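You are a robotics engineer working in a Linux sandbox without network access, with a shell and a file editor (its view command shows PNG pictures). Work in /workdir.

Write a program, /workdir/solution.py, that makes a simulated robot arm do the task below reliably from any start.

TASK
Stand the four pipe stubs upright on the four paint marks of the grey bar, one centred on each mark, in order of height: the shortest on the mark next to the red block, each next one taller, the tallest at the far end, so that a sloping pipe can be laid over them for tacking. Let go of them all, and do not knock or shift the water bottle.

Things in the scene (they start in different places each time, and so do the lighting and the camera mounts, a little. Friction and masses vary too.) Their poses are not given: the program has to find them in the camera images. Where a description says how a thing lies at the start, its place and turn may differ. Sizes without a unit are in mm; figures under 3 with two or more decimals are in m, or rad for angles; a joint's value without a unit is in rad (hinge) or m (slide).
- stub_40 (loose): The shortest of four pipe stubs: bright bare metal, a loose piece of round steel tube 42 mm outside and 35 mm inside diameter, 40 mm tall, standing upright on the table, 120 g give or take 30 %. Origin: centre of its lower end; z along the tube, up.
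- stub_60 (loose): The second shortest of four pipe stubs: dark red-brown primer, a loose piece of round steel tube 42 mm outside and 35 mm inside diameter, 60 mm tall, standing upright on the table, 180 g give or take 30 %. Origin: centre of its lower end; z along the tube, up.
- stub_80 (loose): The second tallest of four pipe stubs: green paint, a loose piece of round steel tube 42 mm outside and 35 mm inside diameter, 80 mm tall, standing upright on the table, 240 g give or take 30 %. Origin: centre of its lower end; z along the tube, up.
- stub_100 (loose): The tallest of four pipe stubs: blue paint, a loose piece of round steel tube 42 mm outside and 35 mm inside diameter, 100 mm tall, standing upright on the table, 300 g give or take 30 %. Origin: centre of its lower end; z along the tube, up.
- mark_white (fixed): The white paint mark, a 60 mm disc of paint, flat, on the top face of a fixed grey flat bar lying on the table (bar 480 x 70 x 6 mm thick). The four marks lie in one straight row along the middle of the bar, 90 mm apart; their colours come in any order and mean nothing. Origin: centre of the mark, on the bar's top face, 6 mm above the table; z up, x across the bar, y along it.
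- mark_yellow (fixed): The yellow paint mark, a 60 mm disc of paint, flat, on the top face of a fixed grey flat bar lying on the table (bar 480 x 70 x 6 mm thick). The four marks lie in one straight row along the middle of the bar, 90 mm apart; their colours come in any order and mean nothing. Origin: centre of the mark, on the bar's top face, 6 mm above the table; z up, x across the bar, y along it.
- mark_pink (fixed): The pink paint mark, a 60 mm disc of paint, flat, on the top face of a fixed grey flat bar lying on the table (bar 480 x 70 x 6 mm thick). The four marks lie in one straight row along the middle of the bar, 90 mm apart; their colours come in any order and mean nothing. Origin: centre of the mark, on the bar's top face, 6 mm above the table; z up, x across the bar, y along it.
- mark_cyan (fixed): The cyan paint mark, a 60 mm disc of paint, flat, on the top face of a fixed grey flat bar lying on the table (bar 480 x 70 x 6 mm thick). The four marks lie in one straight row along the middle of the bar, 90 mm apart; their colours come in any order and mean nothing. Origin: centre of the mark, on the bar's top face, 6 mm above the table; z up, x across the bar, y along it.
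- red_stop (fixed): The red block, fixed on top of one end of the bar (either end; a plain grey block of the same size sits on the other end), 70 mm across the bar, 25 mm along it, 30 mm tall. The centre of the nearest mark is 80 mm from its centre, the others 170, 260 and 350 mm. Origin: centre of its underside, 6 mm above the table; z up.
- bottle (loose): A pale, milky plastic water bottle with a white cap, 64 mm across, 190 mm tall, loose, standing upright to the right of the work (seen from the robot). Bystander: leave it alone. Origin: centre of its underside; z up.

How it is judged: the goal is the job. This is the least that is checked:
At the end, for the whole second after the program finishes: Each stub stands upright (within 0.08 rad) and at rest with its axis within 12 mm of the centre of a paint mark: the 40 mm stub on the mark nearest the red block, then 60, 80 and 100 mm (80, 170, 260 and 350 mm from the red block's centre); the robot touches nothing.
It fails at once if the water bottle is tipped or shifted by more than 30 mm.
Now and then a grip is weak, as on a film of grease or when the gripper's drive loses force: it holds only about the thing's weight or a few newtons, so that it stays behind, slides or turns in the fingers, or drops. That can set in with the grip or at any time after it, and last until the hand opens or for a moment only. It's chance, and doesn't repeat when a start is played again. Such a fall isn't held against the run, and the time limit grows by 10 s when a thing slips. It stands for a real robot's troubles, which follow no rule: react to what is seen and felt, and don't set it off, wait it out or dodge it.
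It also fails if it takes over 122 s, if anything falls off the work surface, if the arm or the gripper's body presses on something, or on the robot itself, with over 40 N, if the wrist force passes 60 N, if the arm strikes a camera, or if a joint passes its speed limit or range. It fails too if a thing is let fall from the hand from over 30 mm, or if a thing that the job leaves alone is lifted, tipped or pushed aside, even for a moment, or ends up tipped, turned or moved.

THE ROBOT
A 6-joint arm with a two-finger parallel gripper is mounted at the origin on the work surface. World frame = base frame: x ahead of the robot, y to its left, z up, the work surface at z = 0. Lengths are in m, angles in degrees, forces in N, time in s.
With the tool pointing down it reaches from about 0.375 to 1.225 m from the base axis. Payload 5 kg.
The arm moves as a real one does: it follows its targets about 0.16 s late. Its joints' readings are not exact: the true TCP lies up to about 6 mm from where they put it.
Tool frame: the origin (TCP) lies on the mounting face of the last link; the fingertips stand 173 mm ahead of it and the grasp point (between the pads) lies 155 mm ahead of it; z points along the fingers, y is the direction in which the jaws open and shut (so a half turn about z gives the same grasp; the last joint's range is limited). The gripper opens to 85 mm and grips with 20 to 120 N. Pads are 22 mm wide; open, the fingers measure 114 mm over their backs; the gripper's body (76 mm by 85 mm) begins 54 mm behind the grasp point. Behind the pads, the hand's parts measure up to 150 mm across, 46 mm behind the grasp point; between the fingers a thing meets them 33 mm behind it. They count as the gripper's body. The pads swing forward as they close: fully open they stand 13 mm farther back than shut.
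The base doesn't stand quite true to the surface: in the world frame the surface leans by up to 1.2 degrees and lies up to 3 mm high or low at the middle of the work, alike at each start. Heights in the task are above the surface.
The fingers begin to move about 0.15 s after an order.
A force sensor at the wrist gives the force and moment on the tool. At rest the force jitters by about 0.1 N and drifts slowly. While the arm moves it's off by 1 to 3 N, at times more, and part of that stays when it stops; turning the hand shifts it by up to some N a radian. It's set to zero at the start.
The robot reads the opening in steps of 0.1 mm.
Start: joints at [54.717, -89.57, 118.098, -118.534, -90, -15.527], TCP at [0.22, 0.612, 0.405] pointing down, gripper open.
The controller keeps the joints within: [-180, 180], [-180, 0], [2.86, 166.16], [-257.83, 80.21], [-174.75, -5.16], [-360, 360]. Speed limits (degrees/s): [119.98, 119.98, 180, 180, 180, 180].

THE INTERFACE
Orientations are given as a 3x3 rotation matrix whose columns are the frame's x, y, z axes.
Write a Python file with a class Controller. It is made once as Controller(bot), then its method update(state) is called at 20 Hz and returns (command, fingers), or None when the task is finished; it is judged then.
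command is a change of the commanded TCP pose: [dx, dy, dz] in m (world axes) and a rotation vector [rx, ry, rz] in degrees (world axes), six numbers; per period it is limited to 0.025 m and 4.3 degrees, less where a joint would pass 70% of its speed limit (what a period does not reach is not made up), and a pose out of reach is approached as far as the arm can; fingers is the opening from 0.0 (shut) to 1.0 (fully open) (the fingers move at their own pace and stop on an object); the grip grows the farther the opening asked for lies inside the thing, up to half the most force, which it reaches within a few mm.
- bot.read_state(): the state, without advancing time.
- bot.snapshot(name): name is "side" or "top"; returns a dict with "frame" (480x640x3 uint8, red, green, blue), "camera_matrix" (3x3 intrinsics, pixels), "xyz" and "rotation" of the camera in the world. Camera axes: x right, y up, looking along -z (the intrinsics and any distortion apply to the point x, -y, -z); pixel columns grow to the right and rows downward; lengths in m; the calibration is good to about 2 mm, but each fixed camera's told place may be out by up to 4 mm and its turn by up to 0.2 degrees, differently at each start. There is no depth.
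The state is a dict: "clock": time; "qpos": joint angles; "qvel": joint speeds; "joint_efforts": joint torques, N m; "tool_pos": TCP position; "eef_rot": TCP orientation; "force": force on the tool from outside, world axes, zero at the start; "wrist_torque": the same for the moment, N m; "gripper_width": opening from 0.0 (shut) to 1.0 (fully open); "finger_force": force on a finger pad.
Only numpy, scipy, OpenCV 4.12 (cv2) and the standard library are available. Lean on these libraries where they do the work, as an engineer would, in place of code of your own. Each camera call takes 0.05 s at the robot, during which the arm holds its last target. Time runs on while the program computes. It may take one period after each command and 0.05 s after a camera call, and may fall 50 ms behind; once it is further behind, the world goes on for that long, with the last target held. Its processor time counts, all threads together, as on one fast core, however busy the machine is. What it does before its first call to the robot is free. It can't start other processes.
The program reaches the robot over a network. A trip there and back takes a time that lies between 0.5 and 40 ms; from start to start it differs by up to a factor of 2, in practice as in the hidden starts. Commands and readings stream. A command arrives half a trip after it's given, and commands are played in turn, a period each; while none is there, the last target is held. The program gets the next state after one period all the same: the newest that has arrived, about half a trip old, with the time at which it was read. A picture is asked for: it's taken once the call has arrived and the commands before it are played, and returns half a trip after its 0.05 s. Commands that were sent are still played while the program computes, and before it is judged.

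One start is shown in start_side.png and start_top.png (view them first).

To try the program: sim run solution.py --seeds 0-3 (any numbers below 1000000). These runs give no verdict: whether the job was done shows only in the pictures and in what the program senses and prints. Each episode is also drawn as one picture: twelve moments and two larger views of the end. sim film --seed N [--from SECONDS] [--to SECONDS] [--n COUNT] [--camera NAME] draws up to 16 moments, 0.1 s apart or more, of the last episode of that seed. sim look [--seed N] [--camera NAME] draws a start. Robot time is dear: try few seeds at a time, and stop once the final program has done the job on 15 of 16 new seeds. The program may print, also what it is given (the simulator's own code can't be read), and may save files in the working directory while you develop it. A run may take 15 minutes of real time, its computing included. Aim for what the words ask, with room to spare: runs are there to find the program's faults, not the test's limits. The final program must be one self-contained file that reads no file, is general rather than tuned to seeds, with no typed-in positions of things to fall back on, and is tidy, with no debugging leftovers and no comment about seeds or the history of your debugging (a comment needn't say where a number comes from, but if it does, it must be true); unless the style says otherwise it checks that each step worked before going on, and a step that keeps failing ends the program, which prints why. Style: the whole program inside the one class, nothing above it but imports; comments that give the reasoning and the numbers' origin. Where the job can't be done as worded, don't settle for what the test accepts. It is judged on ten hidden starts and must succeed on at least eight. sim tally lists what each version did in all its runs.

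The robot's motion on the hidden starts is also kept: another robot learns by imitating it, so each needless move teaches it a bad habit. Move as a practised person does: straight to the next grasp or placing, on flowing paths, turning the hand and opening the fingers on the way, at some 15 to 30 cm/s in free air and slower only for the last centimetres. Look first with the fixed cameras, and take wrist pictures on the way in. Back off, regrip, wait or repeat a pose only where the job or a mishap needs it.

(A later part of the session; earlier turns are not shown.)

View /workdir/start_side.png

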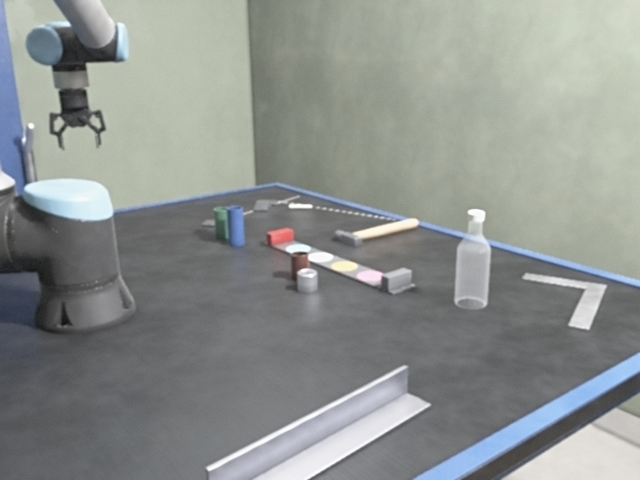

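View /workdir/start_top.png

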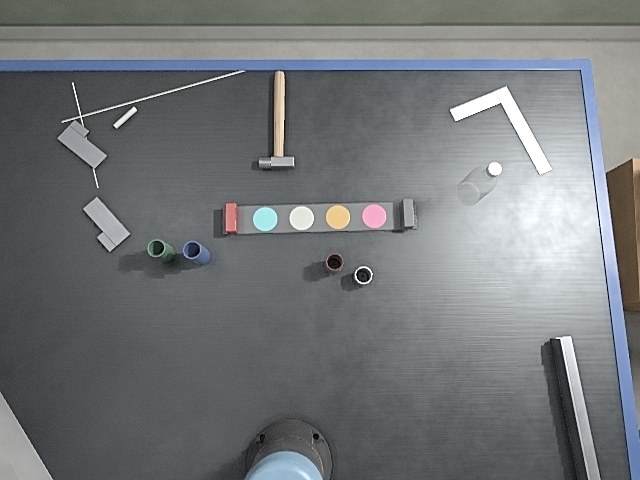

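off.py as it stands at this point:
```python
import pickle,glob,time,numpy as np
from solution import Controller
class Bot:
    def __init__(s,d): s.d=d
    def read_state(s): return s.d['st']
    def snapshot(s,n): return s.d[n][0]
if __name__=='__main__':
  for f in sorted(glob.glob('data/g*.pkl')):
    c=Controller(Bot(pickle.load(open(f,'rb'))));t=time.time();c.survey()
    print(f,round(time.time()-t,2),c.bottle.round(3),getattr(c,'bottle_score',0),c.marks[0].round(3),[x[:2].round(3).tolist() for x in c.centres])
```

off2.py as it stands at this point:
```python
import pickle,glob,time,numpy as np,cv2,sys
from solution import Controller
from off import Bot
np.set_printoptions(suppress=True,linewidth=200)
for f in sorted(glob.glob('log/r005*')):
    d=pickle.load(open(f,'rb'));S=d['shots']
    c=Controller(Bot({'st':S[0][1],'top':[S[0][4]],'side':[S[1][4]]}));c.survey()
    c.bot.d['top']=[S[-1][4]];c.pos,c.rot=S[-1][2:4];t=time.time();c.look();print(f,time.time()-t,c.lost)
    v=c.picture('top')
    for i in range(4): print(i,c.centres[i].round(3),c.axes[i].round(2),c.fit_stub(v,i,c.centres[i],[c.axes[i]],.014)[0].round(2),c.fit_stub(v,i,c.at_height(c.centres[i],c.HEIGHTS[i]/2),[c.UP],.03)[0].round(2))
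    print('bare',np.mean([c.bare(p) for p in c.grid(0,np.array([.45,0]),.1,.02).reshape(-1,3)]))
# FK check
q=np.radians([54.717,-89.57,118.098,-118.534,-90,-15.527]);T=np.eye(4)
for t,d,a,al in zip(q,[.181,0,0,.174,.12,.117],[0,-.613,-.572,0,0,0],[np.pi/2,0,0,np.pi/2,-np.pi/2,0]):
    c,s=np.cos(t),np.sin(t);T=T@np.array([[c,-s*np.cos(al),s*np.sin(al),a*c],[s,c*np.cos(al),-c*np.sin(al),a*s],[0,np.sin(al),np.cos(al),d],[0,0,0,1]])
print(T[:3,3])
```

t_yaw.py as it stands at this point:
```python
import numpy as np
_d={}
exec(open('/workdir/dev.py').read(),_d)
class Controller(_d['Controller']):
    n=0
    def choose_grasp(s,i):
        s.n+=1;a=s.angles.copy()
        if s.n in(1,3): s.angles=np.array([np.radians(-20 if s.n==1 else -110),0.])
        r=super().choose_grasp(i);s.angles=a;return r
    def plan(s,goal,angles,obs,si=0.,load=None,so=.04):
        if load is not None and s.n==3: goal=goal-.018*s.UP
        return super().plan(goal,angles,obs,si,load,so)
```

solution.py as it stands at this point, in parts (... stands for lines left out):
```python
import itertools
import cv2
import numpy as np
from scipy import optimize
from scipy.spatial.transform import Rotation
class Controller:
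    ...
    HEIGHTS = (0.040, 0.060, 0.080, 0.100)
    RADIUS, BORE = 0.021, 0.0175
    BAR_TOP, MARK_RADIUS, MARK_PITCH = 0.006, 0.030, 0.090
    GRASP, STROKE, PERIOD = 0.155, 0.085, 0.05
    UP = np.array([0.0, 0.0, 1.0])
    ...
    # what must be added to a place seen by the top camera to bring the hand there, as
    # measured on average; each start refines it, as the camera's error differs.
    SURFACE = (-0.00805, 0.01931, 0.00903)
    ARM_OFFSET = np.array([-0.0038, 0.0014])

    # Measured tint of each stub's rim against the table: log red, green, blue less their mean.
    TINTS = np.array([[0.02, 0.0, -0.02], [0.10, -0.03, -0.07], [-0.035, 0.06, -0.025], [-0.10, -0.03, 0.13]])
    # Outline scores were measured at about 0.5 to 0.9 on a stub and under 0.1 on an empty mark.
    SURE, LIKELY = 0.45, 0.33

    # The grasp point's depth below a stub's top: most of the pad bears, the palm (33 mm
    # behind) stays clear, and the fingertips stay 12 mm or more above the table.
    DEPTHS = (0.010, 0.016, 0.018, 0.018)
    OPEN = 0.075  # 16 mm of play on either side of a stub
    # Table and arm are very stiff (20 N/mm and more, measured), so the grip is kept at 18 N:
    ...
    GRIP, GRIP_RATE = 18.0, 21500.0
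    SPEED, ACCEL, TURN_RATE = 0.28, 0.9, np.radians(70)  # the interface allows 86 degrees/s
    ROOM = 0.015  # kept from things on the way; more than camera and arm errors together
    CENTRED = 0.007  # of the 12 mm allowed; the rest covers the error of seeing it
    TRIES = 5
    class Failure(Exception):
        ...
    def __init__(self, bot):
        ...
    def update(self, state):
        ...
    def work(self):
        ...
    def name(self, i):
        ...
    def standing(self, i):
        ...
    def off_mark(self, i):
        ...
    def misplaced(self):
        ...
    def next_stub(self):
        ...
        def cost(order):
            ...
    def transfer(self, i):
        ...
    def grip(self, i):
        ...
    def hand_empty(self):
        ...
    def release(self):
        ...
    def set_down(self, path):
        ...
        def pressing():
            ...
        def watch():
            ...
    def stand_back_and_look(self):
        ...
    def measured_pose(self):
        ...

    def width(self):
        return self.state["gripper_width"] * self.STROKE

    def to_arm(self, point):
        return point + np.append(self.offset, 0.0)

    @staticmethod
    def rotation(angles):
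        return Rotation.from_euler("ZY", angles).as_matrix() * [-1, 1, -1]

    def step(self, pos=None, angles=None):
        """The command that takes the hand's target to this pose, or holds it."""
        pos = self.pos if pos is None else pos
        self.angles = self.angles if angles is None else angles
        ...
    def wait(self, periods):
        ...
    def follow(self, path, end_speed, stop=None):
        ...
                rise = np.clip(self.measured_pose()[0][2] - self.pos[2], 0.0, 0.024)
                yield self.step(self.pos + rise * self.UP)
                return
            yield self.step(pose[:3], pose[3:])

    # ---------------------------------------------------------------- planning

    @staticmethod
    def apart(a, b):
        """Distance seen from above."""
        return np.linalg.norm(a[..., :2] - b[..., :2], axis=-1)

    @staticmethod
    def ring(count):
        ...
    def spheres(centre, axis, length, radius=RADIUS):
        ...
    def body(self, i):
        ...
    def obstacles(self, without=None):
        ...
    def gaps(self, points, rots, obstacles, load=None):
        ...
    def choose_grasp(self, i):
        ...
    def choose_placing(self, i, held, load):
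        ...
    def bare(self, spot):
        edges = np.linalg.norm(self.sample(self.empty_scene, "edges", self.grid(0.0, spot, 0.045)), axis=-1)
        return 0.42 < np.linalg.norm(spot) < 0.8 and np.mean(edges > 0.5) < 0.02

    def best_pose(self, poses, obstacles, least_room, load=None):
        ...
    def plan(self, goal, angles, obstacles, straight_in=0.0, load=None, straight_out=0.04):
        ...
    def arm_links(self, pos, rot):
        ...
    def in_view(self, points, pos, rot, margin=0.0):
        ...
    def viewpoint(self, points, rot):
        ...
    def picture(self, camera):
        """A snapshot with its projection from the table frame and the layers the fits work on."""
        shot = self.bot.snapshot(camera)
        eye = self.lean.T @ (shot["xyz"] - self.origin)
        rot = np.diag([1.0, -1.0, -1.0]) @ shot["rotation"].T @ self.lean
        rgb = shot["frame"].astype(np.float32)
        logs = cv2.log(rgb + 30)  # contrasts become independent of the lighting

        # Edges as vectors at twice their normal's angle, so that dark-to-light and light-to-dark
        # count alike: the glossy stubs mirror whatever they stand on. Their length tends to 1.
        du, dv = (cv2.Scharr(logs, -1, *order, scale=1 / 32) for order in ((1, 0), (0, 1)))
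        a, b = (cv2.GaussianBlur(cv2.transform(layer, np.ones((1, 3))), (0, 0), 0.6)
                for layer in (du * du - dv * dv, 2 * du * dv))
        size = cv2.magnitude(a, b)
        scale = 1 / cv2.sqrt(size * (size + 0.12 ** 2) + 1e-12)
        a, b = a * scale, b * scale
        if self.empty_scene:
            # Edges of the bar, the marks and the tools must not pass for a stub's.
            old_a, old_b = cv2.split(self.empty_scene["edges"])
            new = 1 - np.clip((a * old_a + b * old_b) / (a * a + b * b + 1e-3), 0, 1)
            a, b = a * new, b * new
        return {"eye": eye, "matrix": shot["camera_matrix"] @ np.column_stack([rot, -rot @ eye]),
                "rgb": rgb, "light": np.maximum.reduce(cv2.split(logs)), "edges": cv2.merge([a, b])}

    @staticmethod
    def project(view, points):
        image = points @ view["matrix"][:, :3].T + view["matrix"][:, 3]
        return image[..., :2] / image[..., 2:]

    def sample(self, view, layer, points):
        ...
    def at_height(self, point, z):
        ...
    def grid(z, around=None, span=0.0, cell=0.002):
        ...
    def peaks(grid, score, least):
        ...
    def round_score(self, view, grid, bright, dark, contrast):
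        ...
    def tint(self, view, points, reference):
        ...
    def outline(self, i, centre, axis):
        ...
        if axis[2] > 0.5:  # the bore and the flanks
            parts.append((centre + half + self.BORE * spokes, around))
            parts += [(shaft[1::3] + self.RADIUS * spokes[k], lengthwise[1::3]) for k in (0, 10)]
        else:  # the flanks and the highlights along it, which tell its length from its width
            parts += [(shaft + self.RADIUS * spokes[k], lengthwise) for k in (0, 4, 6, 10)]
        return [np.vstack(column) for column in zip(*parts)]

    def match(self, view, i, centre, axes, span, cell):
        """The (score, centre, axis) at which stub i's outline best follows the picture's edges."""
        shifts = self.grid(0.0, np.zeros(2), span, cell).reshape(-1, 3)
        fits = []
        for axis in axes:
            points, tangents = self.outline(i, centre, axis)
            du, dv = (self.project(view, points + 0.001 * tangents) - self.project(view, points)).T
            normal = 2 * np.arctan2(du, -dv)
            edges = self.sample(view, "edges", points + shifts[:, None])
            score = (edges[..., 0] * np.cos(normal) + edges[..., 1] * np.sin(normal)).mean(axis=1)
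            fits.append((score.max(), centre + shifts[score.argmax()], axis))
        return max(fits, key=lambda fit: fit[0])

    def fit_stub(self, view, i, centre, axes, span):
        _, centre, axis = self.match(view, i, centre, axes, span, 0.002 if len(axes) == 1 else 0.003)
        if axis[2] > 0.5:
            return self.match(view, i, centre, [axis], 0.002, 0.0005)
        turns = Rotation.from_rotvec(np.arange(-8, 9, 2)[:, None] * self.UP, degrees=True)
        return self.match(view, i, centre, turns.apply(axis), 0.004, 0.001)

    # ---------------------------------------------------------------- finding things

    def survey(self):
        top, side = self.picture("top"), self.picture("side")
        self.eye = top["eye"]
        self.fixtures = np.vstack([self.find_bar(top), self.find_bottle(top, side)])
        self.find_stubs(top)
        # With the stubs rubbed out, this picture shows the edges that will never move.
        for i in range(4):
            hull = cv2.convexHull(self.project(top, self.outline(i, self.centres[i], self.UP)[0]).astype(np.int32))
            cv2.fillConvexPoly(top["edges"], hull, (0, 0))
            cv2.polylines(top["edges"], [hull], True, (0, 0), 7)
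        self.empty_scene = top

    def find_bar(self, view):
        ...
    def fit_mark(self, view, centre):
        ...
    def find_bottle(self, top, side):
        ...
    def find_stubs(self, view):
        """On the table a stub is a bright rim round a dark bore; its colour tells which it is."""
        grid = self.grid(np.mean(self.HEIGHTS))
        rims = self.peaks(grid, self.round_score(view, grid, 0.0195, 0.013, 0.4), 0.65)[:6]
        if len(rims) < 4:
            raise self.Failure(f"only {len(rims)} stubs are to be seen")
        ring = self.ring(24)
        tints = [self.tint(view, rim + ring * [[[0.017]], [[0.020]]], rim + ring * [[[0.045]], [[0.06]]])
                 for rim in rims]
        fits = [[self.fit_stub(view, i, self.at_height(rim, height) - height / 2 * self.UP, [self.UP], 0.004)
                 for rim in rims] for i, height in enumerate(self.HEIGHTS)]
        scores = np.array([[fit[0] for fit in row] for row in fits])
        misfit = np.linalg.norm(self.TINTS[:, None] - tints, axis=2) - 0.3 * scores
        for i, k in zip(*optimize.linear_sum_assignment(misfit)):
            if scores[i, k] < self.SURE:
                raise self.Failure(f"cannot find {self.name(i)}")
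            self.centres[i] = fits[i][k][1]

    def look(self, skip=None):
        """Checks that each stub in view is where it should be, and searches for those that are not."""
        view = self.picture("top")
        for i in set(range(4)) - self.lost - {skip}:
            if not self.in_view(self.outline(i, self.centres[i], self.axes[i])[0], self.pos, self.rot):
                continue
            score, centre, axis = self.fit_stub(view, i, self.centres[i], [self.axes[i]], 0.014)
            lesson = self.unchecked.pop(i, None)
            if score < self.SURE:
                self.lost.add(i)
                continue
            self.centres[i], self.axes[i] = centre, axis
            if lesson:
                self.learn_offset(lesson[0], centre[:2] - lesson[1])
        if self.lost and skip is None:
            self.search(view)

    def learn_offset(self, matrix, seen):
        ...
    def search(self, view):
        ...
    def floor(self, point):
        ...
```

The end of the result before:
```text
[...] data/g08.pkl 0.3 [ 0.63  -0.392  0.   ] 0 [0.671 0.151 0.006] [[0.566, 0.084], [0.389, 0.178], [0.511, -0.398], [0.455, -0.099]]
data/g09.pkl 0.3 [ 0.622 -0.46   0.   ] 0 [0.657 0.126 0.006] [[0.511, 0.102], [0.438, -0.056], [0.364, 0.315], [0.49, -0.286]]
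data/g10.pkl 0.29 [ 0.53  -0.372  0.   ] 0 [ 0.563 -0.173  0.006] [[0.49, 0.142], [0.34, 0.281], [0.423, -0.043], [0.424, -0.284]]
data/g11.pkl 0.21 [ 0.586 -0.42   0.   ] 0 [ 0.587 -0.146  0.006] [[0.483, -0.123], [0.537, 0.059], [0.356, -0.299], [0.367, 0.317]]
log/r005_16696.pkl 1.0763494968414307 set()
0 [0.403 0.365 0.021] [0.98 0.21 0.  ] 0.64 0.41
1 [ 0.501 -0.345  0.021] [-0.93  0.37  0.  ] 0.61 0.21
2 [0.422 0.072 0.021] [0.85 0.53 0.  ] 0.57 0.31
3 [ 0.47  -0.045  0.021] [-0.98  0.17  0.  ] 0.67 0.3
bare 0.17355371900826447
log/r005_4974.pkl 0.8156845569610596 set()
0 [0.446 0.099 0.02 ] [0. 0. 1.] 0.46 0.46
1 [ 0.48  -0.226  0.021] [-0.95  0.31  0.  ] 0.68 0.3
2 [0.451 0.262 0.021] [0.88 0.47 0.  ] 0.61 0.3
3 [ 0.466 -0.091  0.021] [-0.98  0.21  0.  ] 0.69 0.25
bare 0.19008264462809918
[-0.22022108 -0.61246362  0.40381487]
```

```bash
cd /workdir; python3 - <<'E'
s=open('solution.py').read()
def rep(a,b,new):
    global s
    i=s.index(a);j=s.index(b,i);s=s[:i]+new+s[j:]
rep('''        du, dv = (cv2.Scharr''','    @staticmethod\n    def project','''        du, dv = (cv2.Scharr(logs, -1, *order, scale=1 / 32) for order in ((1, 0), (0, 1)))
        sharp = [cv2.transform(layer, np.ones((1, 3))) for layer in (du * du - dv * dv, 2 * du * dv)]
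        smooth = [cv2.GaussianBlur(layer, (0, 0), 0.7) for layer in sharp]
        view = {"eye": eye, "matrix": shot["camera_matrix"] @ np.column_stack([rot, -rot @ eye]),
                "rgb": rgb, "light": np.maximum.reduce(cv2.split(logs))}
        # The smooth edges tell whether a stub is there, the sharp ones just where.
        for layer, (a, b), strong in (("edges", smooth, 0.12), ("sharp", sharp, 0.2)):
            size = cv2.magnitude(a, b)
            scale = 1 / cv2.sqrt(size * (size + strong ** 2) + 1e-12)
            a, b = a * scale, b * scale
            if self.empty_scene:
                # Edges of the bar, the marks and the tools must not pass for a stub's.
                old_a, old_b = cv2.split(self.empty_scene[layer])
                new = 1 - np.clip((a * old_a + b * old_b) / (a * a + b * b + 1e-3), 0, 1)
                a, b = a * new, b * new
            view[layer] = cv2.merge([a, b])
        return view

''')
s=s.replace("def match(self, view, i,","def match(self, view, layer, i,").replace('''edges = self.sample(view, "edges", points + shifts''','''edges = self.sample(view, layer, points + shifts''')
rep('    def fit_stub','    # ------','''    def fit_stub(self, view, i, centre, axes, span):
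        """A coarse match over the span and the given axes, then a fine one."""
        score, centre, axis = self.match(view, "edges", i, centre, axes, span, 0.002 if len(axes) == 1 else 0.003)
        if axis[2] > 0.5:
            return (score, *self.match(view, "sharp", i, centre, [axis], 0.004, 0.0005)[1:])
        turns = Rotation.from_rotvec(np.arange(-8, 9, 2)[:, None] * self.UP, degrees=True)
        return self.match(view, "edges", i, centre, turns.apply(axis), 0.004, 0.001)

''')
rep('''            cv2.fillConvexPoly''','        self.empty_scene = top','''            for layer in (top["edges"], top["sharp"]):
                cv2.fillConvexPoly(layer, hull, (0, 0))
                cv2.polylines(layer, [hull], True, (0, 0), 7)
''')
s=s.replace("if self.lost and skip is None:","if self.lost:").replace("if scores[i, k] < self.SURE","if scores[i, k] < self.LIKELY").replace("np.mean(edges > 0.5)","np.mean(edges > 0.75)")
s=s.replace('''    # Outline scores were measured at about 0.5 to 0.9 on a stub and under 0.1 on an empty mark.
    SURE, LIKELY = 0.45, 0.33''','''    # Outline scores were measured at about 0.5 to 0.9 on a stub, up to 0.5 for a lying stub
    # taken as standing, and under 0.1 on an empty mark. Below SURE, other poses are tried too.
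    SURE, LIKELY = 0.55, 0.33''')
open('solution.py','w').write(s)
E
python3 off.py | cut -c 60-; python3 off2.py; sim run t_yaw.py --seeds 12-19
```

```text
06] [[0.537, 0.144], [0.511, -0.073], [0.431, 0.247], [0.424, -0.394]]
06] [[0.458, 0.183], [0.315, -0.269], [0.465, 0.045], [0.575, -0.033]]
.006] [[0.513, -0.293], [0.485, 0.161], [0.51, 0.025], [0.359, 0.275]]
0.006] [[0.395, 0.375], [0.49, -0.329], [0.417, 0.069], [0.479, -0.044]]
06] [[0.435, 0.1], [0.457, -0.245], [0.449, 0.26], [0.473, -0.092]]
06] [[0.45, -0.075], [0.476, 0.031], [0.538, -0.324], [0.511, 0.202]]
0.006] [[0.494, 0.188], [0.521, 0.366], [0.413, -0.189], [0.398, -0.278]]
06] [[0.354, 0.256], [0.487, 0.069], [0.432, -0.063], [0.505, -0.181]]
06] [[0.566, 0.085], [0.39, 0.179], [0.511, -0.401], [0.454, -0.098]]
06] [[0.508, 0.101], [0.438, -0.056], [0.364, 0.316], [0.49, -0.285]]
.006] [[0.489, 0.141], [0.341, 0.281], [0.423, -0.043], [0.425, -0.284]]
0.006] [[0.483, -0.122], [0.539, 0.059], [0.356, -0.299], [0.367, 0.318]]
log/r005_16696.pkl 1.4377665519714355 set()
0 [0.403 0.365 0.021] [0.98 0.21 0.  ] 0.65 0.43
1 [ 0.501 -0.345  0.021] [-0.93  0.37  0.  ] 0.61 0.21
2 [0.422 0.072 0.021] [0.85 0.53 0.  ] 0.58 0.31
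3 [ 0.47  -0.045  0.021] [-0.98  0.17  0.  ] 0.67 0.31
bare 0.24793388429752067
log/r005_4974.pkl 1.6329095363616943 set()
0 [0.441 0.102 0.021] [0.98 0.17 0.  ] 0.58 0.46
1 [ 0.48  -0.226  0.021] [-0.95  0.31  0.  ] 0.69 0.29
2 [0.451 0.263 0.021] [0.87 0.5  0.  ] 0.62 0.31
3 [ 0.466 -0.091  0.021] [-0.98  0.21  0.  ] 0.69 0.26
bare 0.4380165289256198
[-0.22022108 -0.61246362  0.40381487]
seed 12: ran (24.07 s, 0.06 s of it while the program computed)
  peaks (forces smoothed over 0.04 s; joint_speed as a share of its limit): {'wrist_N': 45.31, 'joint_speed': 0.49}
  printed:
    transfer 0 0.0 [436. 289.  20.] [0. 0. 1.]
      grip 3.0 w 40.5 F 26 [-20.   0.] trk 0.3 | down 6.0 True [-0.   0.   0.1] Fz 1.3 F 15 [-70.   0.] apex 113
    transfer 1 6.2 [433. -73.  30.] [0. 0. 1.]
      look [(2, 0.94, 'S'), (3, 0.88, 'S'), (0, 0.58, 'S')] [2.1, 201.9, 195.4, 479.3] [-2.3  1.6] 
      grip 8.4 w 40.8 F 37 [-70.   0.] trk 0.4 | down 10.7 True [-0.   0.   0.2] Fz 1.0 F 14 [-70.   0.] apex 112
    transfer 3 10.9 [ 468. -259.   50.] [0. 0. 1.]
      look [(2, 0.95, 'S'), (1, 0.61, 'S'), (0, 0.6, 'S')] [2.2, 1.0, 194.9, 479.3] [-2.7  1.8] 
      grip 13.7 w 40.8 F 41 [-110.    0.] trk 0.3 | down 16.3 True [ 1.  -0.2 16.4] Fz 30.7 F 20 [-110.    0.] apex 171
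    transfer 2 16.6 [434.  99.  40.] [0. 0. 1.]
      look [(3, 0.75, 'S'), (1, 0.64, 'S'), (0, 0.57, 'S')] [2.1, 2.1, 194.9, 1.5] [-3.4  2.8] 
      grip 19.0 w 40.8 F 40 [-110.    0.] trk 0.3 | down 21.2 True [-0.1  0.   0.1] Fz -1.7 F 14 [-110.    0.] apex 130
      look [(2, 0.69, 'S'), (1, 0.63, 'S'), (0, 0.58, 'S')] [2.1, 2.1, 2.7, 1.5] [-3.8  3.6] 
    Done; mm off the marks: [2.1, 2.1, 2.7, 1.5]
    /workdir/log/s015_1859.pkl offset [-3.8  3.6] slow [(0.0, 0.65)]
seed 13: stopped at 15.89 s: the force at the wrist passed 60 N (15.89 s, 0.08 s of it while the program computed)
  peaks (forces smoothed over 0.04 s; joint_speed as a share of its limit): {'wrist_N': 60.21, 'joint_speed': 0.51}
  printed:
    transfer 1 0.0 [410. 297.  30.] [0. 0. 1.]
      grip 2.9 w 41.1 F 54 [-20.   0.] trk 0.6 | down 5.9 True [-0.  -0.   0.1] Fz 0.7 F 10 [-20.   0.] apex 112
    transfer 2 6.2 [ 442. -177.   40.] [0. 0. 1.]
      look [(0, 0.89, 'S'), (1, 0.59, 'S')] [142.3, 1.5, 315.4, 438.0] [-3.9  1. ] 
      grip 8.7 w 41.1 F 56 [-20.   0.] trk 0.5 | down 11.3 True [-0.2  0.   0.2] Fz -2.6 F 9 [-40.   0.] apex 130
    transfer 0 11.5 [544. -11.  20.] [0. 0. 1.]
      look [(3, 0.87, 'S')] [142.3, 1.5, 0.0, 438.0] [-3.9  1. ] 
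seed 14: ran (32.42 s, 0.07 s of it while the program computed)
  peaks (forces smoothed over 0.04 s; joint_speed as a share of its limit): {'wrist_N': 11.95, 'joint_speed': 0.52}
  printed:
    transfer 3 0.0 [363. 220.  50.] [0. 0. 1.]
      grip 3.1 w 41.0 F 48 [-20.   0.] trk 0.5 | down 3.7 False [-231.9   75.4   39.5] Fz -0.4 F 0 [-20.   0.] apex 150
    At 3.9 s the 100 mm stub slipped out of the fingers
      look [(3, 0.94, 'S'), (0, 0.93, 'S'), (3, 0.93, 'S'), (1, 0.9, 'S'), (2, 0.86, 'S'), (3, 0.33, 'L'), (3, 0.32, 'L'), (3, 0.08, 'L')] [146.4, 207.1, 354.7, 267.5] [-3.8  1.4] 
    transfer 3 5.6 [365. 225.  50.] [0. 0. 1.]
      grip 7.7 w 40.5 F 24 [-20.   0.] trk 0.2 | down 10.1 True [-0.1  0.   0.1] Fz -2.1 F 13 [-20.   0.] apex 150
    transfer 1 10.4 [438. -40.  30.] [0. 0. 1.]
      look [(2, 0.86, 'S'), (3, 0.77, 'S')] [146.4, 207.1, 354.7, 1.8] [-4.2  0.2] 
      grip 13.2 w 40.7 F 30 [-110.    0.] trk 0.4 | down 13.8 False [-192.7    0.4   55.1] Fz 0.1 F 0 [-114.    0.] apex 118
    At 14.0 s the 60 mm stub slipped out of the fingers
      look [(0, 0.93, 'S'), (1, 0.91, 'S'), (1, 0.91, 'S'), (2, 0.85, 'S'), (3, 0.78, 'S'), (1, 0.28, 'L'), (1, 0.28, 'L'), (1, 0.1, 'L')] [146.4, 202.8, 354.7, 2.5] [-4.2  0.2] 
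    transfer 1 15.5 [442. -41.  30.] [0. 0. 1.]
      grip 17.6 w 40.5 F 28 [-114.    0.] trk 0.4 | down 19.9 True [-0.   0.   0.2] Fz -0.6 F 11 [-134.    0.] apex 129
    transfer 0 20.2 [556. -25.  20.] [0. 0. 1.]
      look [(2, 0.85, 'S'), (3, 0.59, 'S')] [146.4, 0.0, 354.7, 1.4] [-4.2  0.2] 
      grip 22.1 w 41.0 F 48 [-144.    0.] trk 0.6 | down 24.1 True [-0.1  0.   0.3] Fz -1.3 F 14 [-114.    0.] apex 111
    transfer 2 24.4 [ 464. -264.   40.] [0. 0. 1.]
      look [(3, 0.8, 'S'), (0, 0.59, 'S'), (1, 0.55, 'S'), (1, 0.55, 'S'), (1, 0.55, 'S'), (1, 0.29, 'L'), (1, 0.29, 'L'), (1, 0.29, 'L')] [3.9, 2.5, 354.7, 1.4] [-1.4 -0.8] 
      grip 26.8 w 41.1 F 56 [-114.    0.] trk 0.6 | down 29.6 True [-0.2  0.   0.2] Fz -2.5 F 10 [-114.    0.] apex 147
      look [(3, 0.78, 'S'), (2, 0.75, 'S')] [3.9, 2.5, 3.5, 1.8] [-1.9 -0.6] 
    Done; mm off the marks: [3.9, 2.5, 3.5, 1.8]
    /workdir/log/s015_48085.pkl offset [-1.9 -0.6] slow [(0.0, 0.68), (5.6, 0.34), (15.5, 0.23), (26.3, 0.26)]
seed 15: ran (38.6 s, 0.52 s of it while the program computed)
  peaks (forces smoothed over 0.04 s; joint_speed as a share of its limit): {'wrist_N': 18.33, 'joint_speed': 0.49}
  printed:
    transfer 0 0.0 [372. 208.  20.] [0. 0. 1.]
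      grip 3.1 w 40.7 F 31 [-20.   0.] trk 0.4 | down 5.8 True [-0.   0.   0.2] Fz 0.7 F 14 [-70.   0.] apex 115
    transfer 3 6.0 [463.  80.  50.] [0. 0. 1.]
      look [(2, 0.88, 'S'), (1, 0.82, 'S'), (0, 0.42, 'S'), (0, 0.41, 'S'), (0, 0.41, 'S'), (0, 0.24, 'L'), (0, 0.23, 'L'), (0, 0.11, 'L')] [1.6, 439.0, 172.3, 273.6] [-3.8  1.4] 
      grip 8.4 w 40.5 F 25 [-70.   0.] trk 0.2 | down 9.0 False [-146.9  212.8   46.7] Fz 0.5 F 0 [-70.   0.] apex 180
    At 9.2 s the 100 mm stub slipped out of the fingers
      look [(2, 0.89, 'S'), (3, 0.89, 'S'), (3, 0.89, 'S'), (0, 0.84, 'S'), (1, 0.82, 'S'), (0, 0.51, 'L'), (0, 0.42, 'S'), (0, 0.42, 'S')] [1.6, 438.8, 172.7, 273.5] [-3.8  1.4] 
    transfer 3 10.5 [463.  80.  50.] [0. 0. 1.]
      grip 12.6 w 40.7 F 33 [-110.    0.] trk 0.3 | down 14.6 True [ 0.7 -0.4 15. ] Fz 27.5 F 9 [-110.    0.] apex 171
    transfer 1 14.8 [ 460. -363.   30.] [0. 0. 1.]
      look [(2, 0.8, 'S'), (0, 0.41, 'S'), (0, 0.41, 'S'), (0, 0.41, 'S'), (3, 0.37, 'S'), (0, 0.33, 'S'), (3, 0.29, 'S'), (3, 0.29, 'S')] [16.0, 438.8, 171.8, 0.0] [-3.8  1.4] {3}
      grip 17.4 w 41.1 F 54 [-110.    0.] trk 0.6 | down 20.6 True [-0.  0.  0.] Fz 0.9 F 9 [-110.    0.] apex 163
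      look [(1, 0.59, 'S'), (3, 0.54, 'S'), (3, 0.54, 'S'), (3, 0.26, 'L'), (3, 0.26, 'L'), (3, 0.12, 'L'), (3, 0.09, 'L'), (3, 0.08, 'S')] [16.0, 2.5, 171.8, 3.1] [-2.7  1. ] 
    transfer 2 22.2 [468. -16.  40.] [0. 0. 1.]
      grip 24.1 w 40.5 F 27 [-110.    0.] trk 0.3 | down 26.3 True [-0.1  0.   0.1] Fz -0.5 F 10 [-110.    0.] apex 130
    transfer 0 26.6 [654. 113.  26.] [0. 0. 1.]
      look [(3, 0.5, 'S'), (3, 0.5, 'S'), (3, 0.49, 'S'), (3, 0.25, 'L'), (3, 0.25, 'L'), (3, 0.08, 'L'), (3, 0.08, 'L'), (3, 0.05, 'S')] [16.0, 2.5, 0.0, 3.0] [-2.7  1. ] 
      grip 28.7 w 40.4 F 21 [-110.    0.] trk 0.3 | down 30.2 True [-0.1  0.   0.2] Fz -0.3 F 21 [-110.    0.] apex 68
      look [(2, 0.75, 'S'), (0, 0.69, 'S'), (1, 0.6, 'S'), (3, 0.51, 'S'), (3, 0.51, 'S'), (3, 0.51, 'S'), (3, 0.24, 'L'), (3, 0.23, 'L')] [10.6, 2.1, 1.8, 3.0] [-2.6  1. ] 
    transfer 0 31.9 [671. 131.  26.] [0. 0. 1.]
      grip 33.9 w 40.7 F 32 [-110.    0.] trk 0.3 | down 35.4 True [-0.   0.   0.1] Fz -0.5 F 15 [-110.    0.] apex 67
      look [(2, 0.76, 'S'), (1, 0.59, 'S'), (3, 0.52, 'S'), (3, 0.52, 'S'), (3, 0.51, 'S'), (0, 0.5, 'S'), (0, 0.49, 'S'), (0, 0.49, 'S')] [1.9, 2.5, 1.8, 3.1] [-2.6  1. ] 
    Done; mm off the marks: [1.9, 2.5, 1.8, 3.1]
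    /workdir/log/s015_49689.pkl offset [-2.6  1. ] slow [(0.0, 0.65), (7.9, 0.22), (10.5, 0.46), (16.9, 0.65), (22.2, 0.22), (28.2, 0.18), (31.9, 0.21), (37.1, 0.45)]
seed 16: ran (42.1 s, 0.17 s of it while the program computed)
  peaks (forces smoothed over 0.04 s; joint_speed as a share of its limit): {'wrist_N': 56.49, 'joint_speed': 0.45}
  printed:
    transfer 0 0.0 [442. 185.  20.] [0. 0. 1.]
      grip 3.2 w 41.0 F 47 [-20.   0.] trk 0.6 | down 5.4 True [-0.1 -0.   0.3] Fz -0.9 F 15 [-60.   0.] apex 98
    transfer 1 5.7 [510. 109.  30.] [0. 0. 1.]
      look [(2, 0.91, 'S'), (3, 0.86, 'S')] [0.0, 134.2, 224.3, 362.1] [-3.8  1.4] 
      grip 7.8 w 41.1 F 50 [-60.   0.] trk 0.6 | down 9.7 True [-0.2  0.   0.2] Fz -2.0 F 11 [-60.   0.] apex 105
    transfer 3 10.0 [ 398. -364.   50.] [0. 0. 1.]
      look [(2, 0.91, 'S'), (0, 0.59, 'S'), (1, 0.57, 'S'), (1, 0.56, 'S'), (0, 0.55, 'S'), (0, 0.54, 'S'), (0, 0.53, 'S'), (1, 0.49, 'S')] [101.0, 78.9, 224.7, 362.1] [-3.8  1.4] 
      grip 13.4 w 40.5 F 23 [-110.    0.] trk 0.3 | down 15.8 True [ 1.8 -0.8 14.6] Fz 50.8 F 28 [-110.    0.] apex 171
    transfer 2 16.0 [ 495. -172.   40.] [0. 0. 1.]
      look [(3, 0.63, 'S'), (0, 0.58, 'S'), (1, 0.39, 'S'), (1, 0.39, 'S'), (1, 0.38, 'S'), (1, 0.21, 'L'), (1, 0.19, 'L'), (1, 0.19, 'L')] [100.7, 79.5, 224.7, 2.5] [-2.1  0.8] 
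      grip 18.2 w 40.5 F 23 [-110.    0.] trk 0.2 | down 20.7 True [-0.1  0.   0.1] Fz -1.4 F 17 [-110.    0.] apex 181
    transfer 0 20.9 [627.  83.  26.] [0. 0. 1.]
      look [] [100.7, 79.5, 0.0, 2.5] [-2.1  0.8] 
      grip 23.1 w 38.9 F 43 [-100.    0.] trk 0.5 | down 25.1 True [-0.1  0.   0.3] Fz -1.8 F 15 [-140.    0.] apex 83
    transfer 1 25.3 [638. 171.  36.] [0. 0. 1.]
      look [(3, 0.71, 'S')] [96.4, 79.5, 0.0, 3.0] [-2.1  0.8] 
      grip 27.5 w 38.7 F 38 [-140.    0.] trk 0.5 | down 29.3 True [-0.1  0.   0.3] Fz -0.8 F 21 [-130.    0.] apex 96
    transfer 0 29.5 [556. 154.  20.] [0. 0. 1.]
      look [(2, 0.78, 'S'), (3, 0.73, 'S'), (1, 0.66, 'S')] [96.4, 5.4, 3.5, 3.0] [-3.6  1.3] 
      grip 31.8 w 38.9 F 43 [-160.    0.] trk 0.4 | down 33.8 True [-0.1 -0.   0.3] Fz -2.0 F 16 [-120.    0.] apex 100
      look [(2, 0.8, 'S'), (3, 0.73, 'S'), (0, 0.68, 'S'), (1, 0.67, 'S')] [19.1, 4.1, 3.5, 3.0] [-3.6  1.3] 
    transfer 0 35.5 [663. 194.  26.] [0. 0. 1.]
      grip 37.5 w 41.0 F 48 [-100.    0.] trk 0.4 | down 39.0 True [-0.1 -0.   0.1] Fz -0.7 F 11 [-100.    0.] apex 69
      look [(2, 0.8, 'S'), (3, 0.73, 'S'), (1, 0.66, 'S'), (0, 0.62, 'S')] [5.0, 5.4, 3.5, 3.0] [-5.9 -1.2] 
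    Done; mm off the marks: [5.0, 5.4, 3.5, 3.0]
    /workdir/log/s015_58160.pkl offset [-5.9 -1.2] slow [(0.0, 0.51), (13.0, 0.51), (17.7, 0.29)]
seed 17: ran (31.63 s, 0.06 s of it while the program computed)
  peaks (forces smoothed over 0.04 s; joint_speed as a share of its limit): {'wrist_N': 12.57, 'joint_speed': 0.53}
  printed:
    transfer 1 0.0 [431. 348.  30.] [0. 0. 1.]
      grip 2.8 w 41.1 F 53 [-20.   0.] trk 0.5 | down 5.7 True [-0.  0.  0.] Fz 0.0 F 9 [-20.   0.] apex 112
    transfer 3 6.0 [550. -98.  50.] [0. 0. 1.]
      look [(0, 0.9, 'S'), (1, 0.6, 'S')] [127.9, 1.1, 257.5, 96.7] [-4.   0.8] 
      grip 8.2 w 40.5 F 29 [-20.   0.] trk 0.2 | down 8.8 False [-55.9  26.8  41.6] Fz 0.4 F 0 [-20.   0.] apex 135
    At 9.1 s the 100 mm stub slipped out of the fingers
      look [(0, 0.91, 'S'), (2, 0.91, 'S'), (3, 0.7, 'S'), (1, 0.6, 'S'), (3, 0.47, 'S'), (3, 0.26, 'L'), (3, 0.24, 'L'), (3, 0.23, 'L')] [128.4, 1.1, 257.3, 98.2] [-4.   0.8] 
    transfer 3 10.4 [548. -99.  50.] [0. 0. 1.]
      grip 13.0 w 41.1 F 56 [-110.    0.] trk 0.6 | down 13.7 False [-57.6  25.8  53.6] Fz 1.2 F 0 [-110.    0.] apex 126
    At 13.9 s the 100 mm stub slipped out of the fingers
      look [(0, 0.92, 'S'), (2, 0.9, 'S'), (3, 0.75, 'S'), (3, 0.74, 'S'), (1, 0.59, 'S'), (3, 0.25, 'L'), (3, 0.24, 'L'), (3, 0.24, 'S')] [127.9, 1.1, 257.5, 89.0] [-4.   0.8] 
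    transfer 3 15.3 [ 556. -104.   50.] [0. 0. 1.]
      grip 17.4 w 40.5 F 24 [-110.    0.] trk 0.3 | down 19.1 True [-0.1  0.1  0.2] Fz -2.5 F 13 [-110.    0.] apex 133
    transfer 2 19.4 [ 400. -136.   40.] [0. 0. 1.]
      look [(0, 0.92, 'S'), (3, 0.63, 'S'), (1, 0.59, 'S')] [127.9, 1.1, 257.5, 6.2] [ 0.8 -1. ] 
      grip 21.9 w 41.1 F 53 [-110.    0.] trk 0.6 | down 24.2 True [-0.1  0.1  0.2] Fz -2.0 F 8 [-110.    0.] apex 130
    transfer 0 24.5 [548.  56.  20.] [0. 0. 1.]
      look [(2, 0.71, 'S'), (3, 0.62, 'S')] [127.9, 1.1, 1.1, 5.7] [ 1.2 -1.1] 
      grip 26.6 w 40.5 F 24 [-140.    0.] trk 0.2 | down 28.7 True [-0.   0.   0.2] Fz 0.9 F 18 [-120.    0.] apex 120
      look [(2, 0.72, 'S'), (3, 0.62, 'S'), (0, 0.61, 'S'), (1, 0.58, 'S')] [0.5, 0.7, 1.1, 5.9] [ 1.1 -1.1] 
    Done; mm off the marks: [0.5, 0.7, 1.1, 5.9]
    /workdir/log/s016_33188.pkl offset [ 1.1 -1.1] slow [(0.0, 0.53), (10.4, 0.3), (15.3, 0.18)]
seed 18: ran (24.37 s, 0.06 s of it while the program computed)
  peaks (forces smoothed over 0.04 s; joint_speed as a share of its limit): {'wrist_N': 25.23, 'joint_speed': 0.4}
  printed:
    transfer 3 0.0 [555. 148.  50.] [0. 0. 1.]
      grip 3.6 w 41.1 F 56 [-20.   0.] trk 0.5 | down 6.1 True [-0.2  0.1  0.2] Fz -3.0 F 10 [-20.   0.] apex 180
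    transfer 1 6.4 [ 406. -361.   30.] [0. 0. 1.]
      look [(0, 0.93, 'S'), (2, 0.83, 'S'), (3, 0.51, 'S'), (3, 0.51, 'S'), (3, 0.51, 'S'), (3, 0.24, 'L'), (3, 0.23, 'L'), (3, 0.21, 'S')] [264.1, 480.0, 91.5, 2.1] [-3.8  1.4] 
      grip 9.1 w 41.0 F 44 [-20.   0.] trk 0.4 | down 12.3 True [-0.1  0.   0.1] Fz -2.1 F 14 [-20.   0.] apex 112
    transfer 2 12.6 [537.   2.  40.] [0. 0. 1.]
      look [(3, 0.63, 'S')] [264.1, 0.0, 91.5, 3.3] [-3.8  1.4] 
      grip 15.4 w 41.1 F 56 [-110.    0.] trk 0.5 | down 16.6 True [ 0.5 -0.2 15.2] Fz 21.7 F 13 [-110.    0.] apex 104
    transfer 0 16.9 [489. -59.  20.] [0. 0. 1.]
      look [(1, 0.62, 'S')] [264.1, 4.3, 0.0, 3.3] [-3.5  2.3] 
      grip 18.9 w 40.4 F 22 [-110.    0.] trk 0.3 | down 21.4 True [-0.   0.   0.2] Fz -0.9 F 21 [-110.    0.] apex 115
      look [(2, 0.65, 'S'), (0, 0.62, 'S'), (3, 0.62, 'S'), (1, 0.61, 'S')] [1.0, 4.3, 1.6, 3.2] [-3.2  2.2] 
    Done; mm off the marks: [1.0, 4.3, 1.6, 3.2]
    /workdir/log/s017_9590.pkl offset [-3.2  2.2] slow [(0.0, 0.56), (8.6, 0.19)]
seed 19: ran (23.47 s, 0.14 s of it while the program computed)
  peaks (forces smoothed over 0.04 s; joint_speed as a share of its limit): {'wrist_N': 40.36, 'joint_speed': 0.44}
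  printed:
    transfer 3 0.0 [458.  88.  50.] [0. 0. 1.]
      grip 3.7 w 41.1 F 55 [-20.   0.] trk 0.6 | down 6.1 True [-0.1  0.   0.3] Fz -2.1 F 9 [-20.   0.] apex 150
    transfer 0 6.3 [553. 269.  20.] [0. 0. 1.]
      look [(2, 0.9, 'S'), (1, 0.81, 'S')] [264.7, 308.8, 280.5, 0.0] [-3.8  1.4] 
      grip 8.3 w 40.4 F 22 [-20.   0.] trk 0.2 | down 10.8 True [-0.1  0.   0.1] Fz -1.3 F 22 [-70.   0.] apex 113
    transfer 1 11.1 [ 462. -173.   30.] [0. 0. 1.]
      look [(3, 0.71, 'S'), (0, 0.58, 'S')] [1.5, 308.8, 280.5, 2.2] [-3.9 -0.6] 
      grip 13.4 w 40.5 F 24 [-110.    0.] trk 0.3 | down 15.6 True [ 0.9 -0.1 15.3] Fz 34.5 F 19 [-110.    0.] apex 133
    transfer 2 15.8 [457. -37.  40.] [0. 0. 1.]
      look [(3, 0.72, 'S'), (1, 0.56, 'S')] [1.5, 1.5, 280.5, 2.2] [-3.6 -0.8] 
      grip 18.1 w 40.5 F 24 [-110.    0.] trk 0.2 | down 20.6 True [-0.2 -0.   0.1] Fz -2.5 F 12 [-110.    0.] apex 147
      look [(2, 0.64, 'S'), (0, 0.58, 'S'), (1, 0.57, 'S')] [1.5, 2.1, 1.6, 2.2] [-4.1 -0.4] 
    Done; mm off the marks: [1.5, 2.1, 1.6, 2.2]
    /workdir/log/s019_47745.pkl offset [-4.1 -0.4] slow [(0.0, 0.5)]
seed 12 drawn, picture: /workdir/pics/film_38_12.png
seed 13 drawn, picture: /workdir/pics/film_38_13.png
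seed 14 drawn, picture: /workdir/pics/film_38_14.png
seed 15 drawn, picture: /workdir/pics/film_38_15.png
seed 16 drawn, picture: /workdir/pics/film_38_16.png
seed 17 drawn, picture: /workdir/pics/film_38_17.png
seed 18 drawn, picture: /workdir/pics/film_38_18.png
seed 19 drawn, picture: /workdir/pics/film_38_19.png
8 run
```

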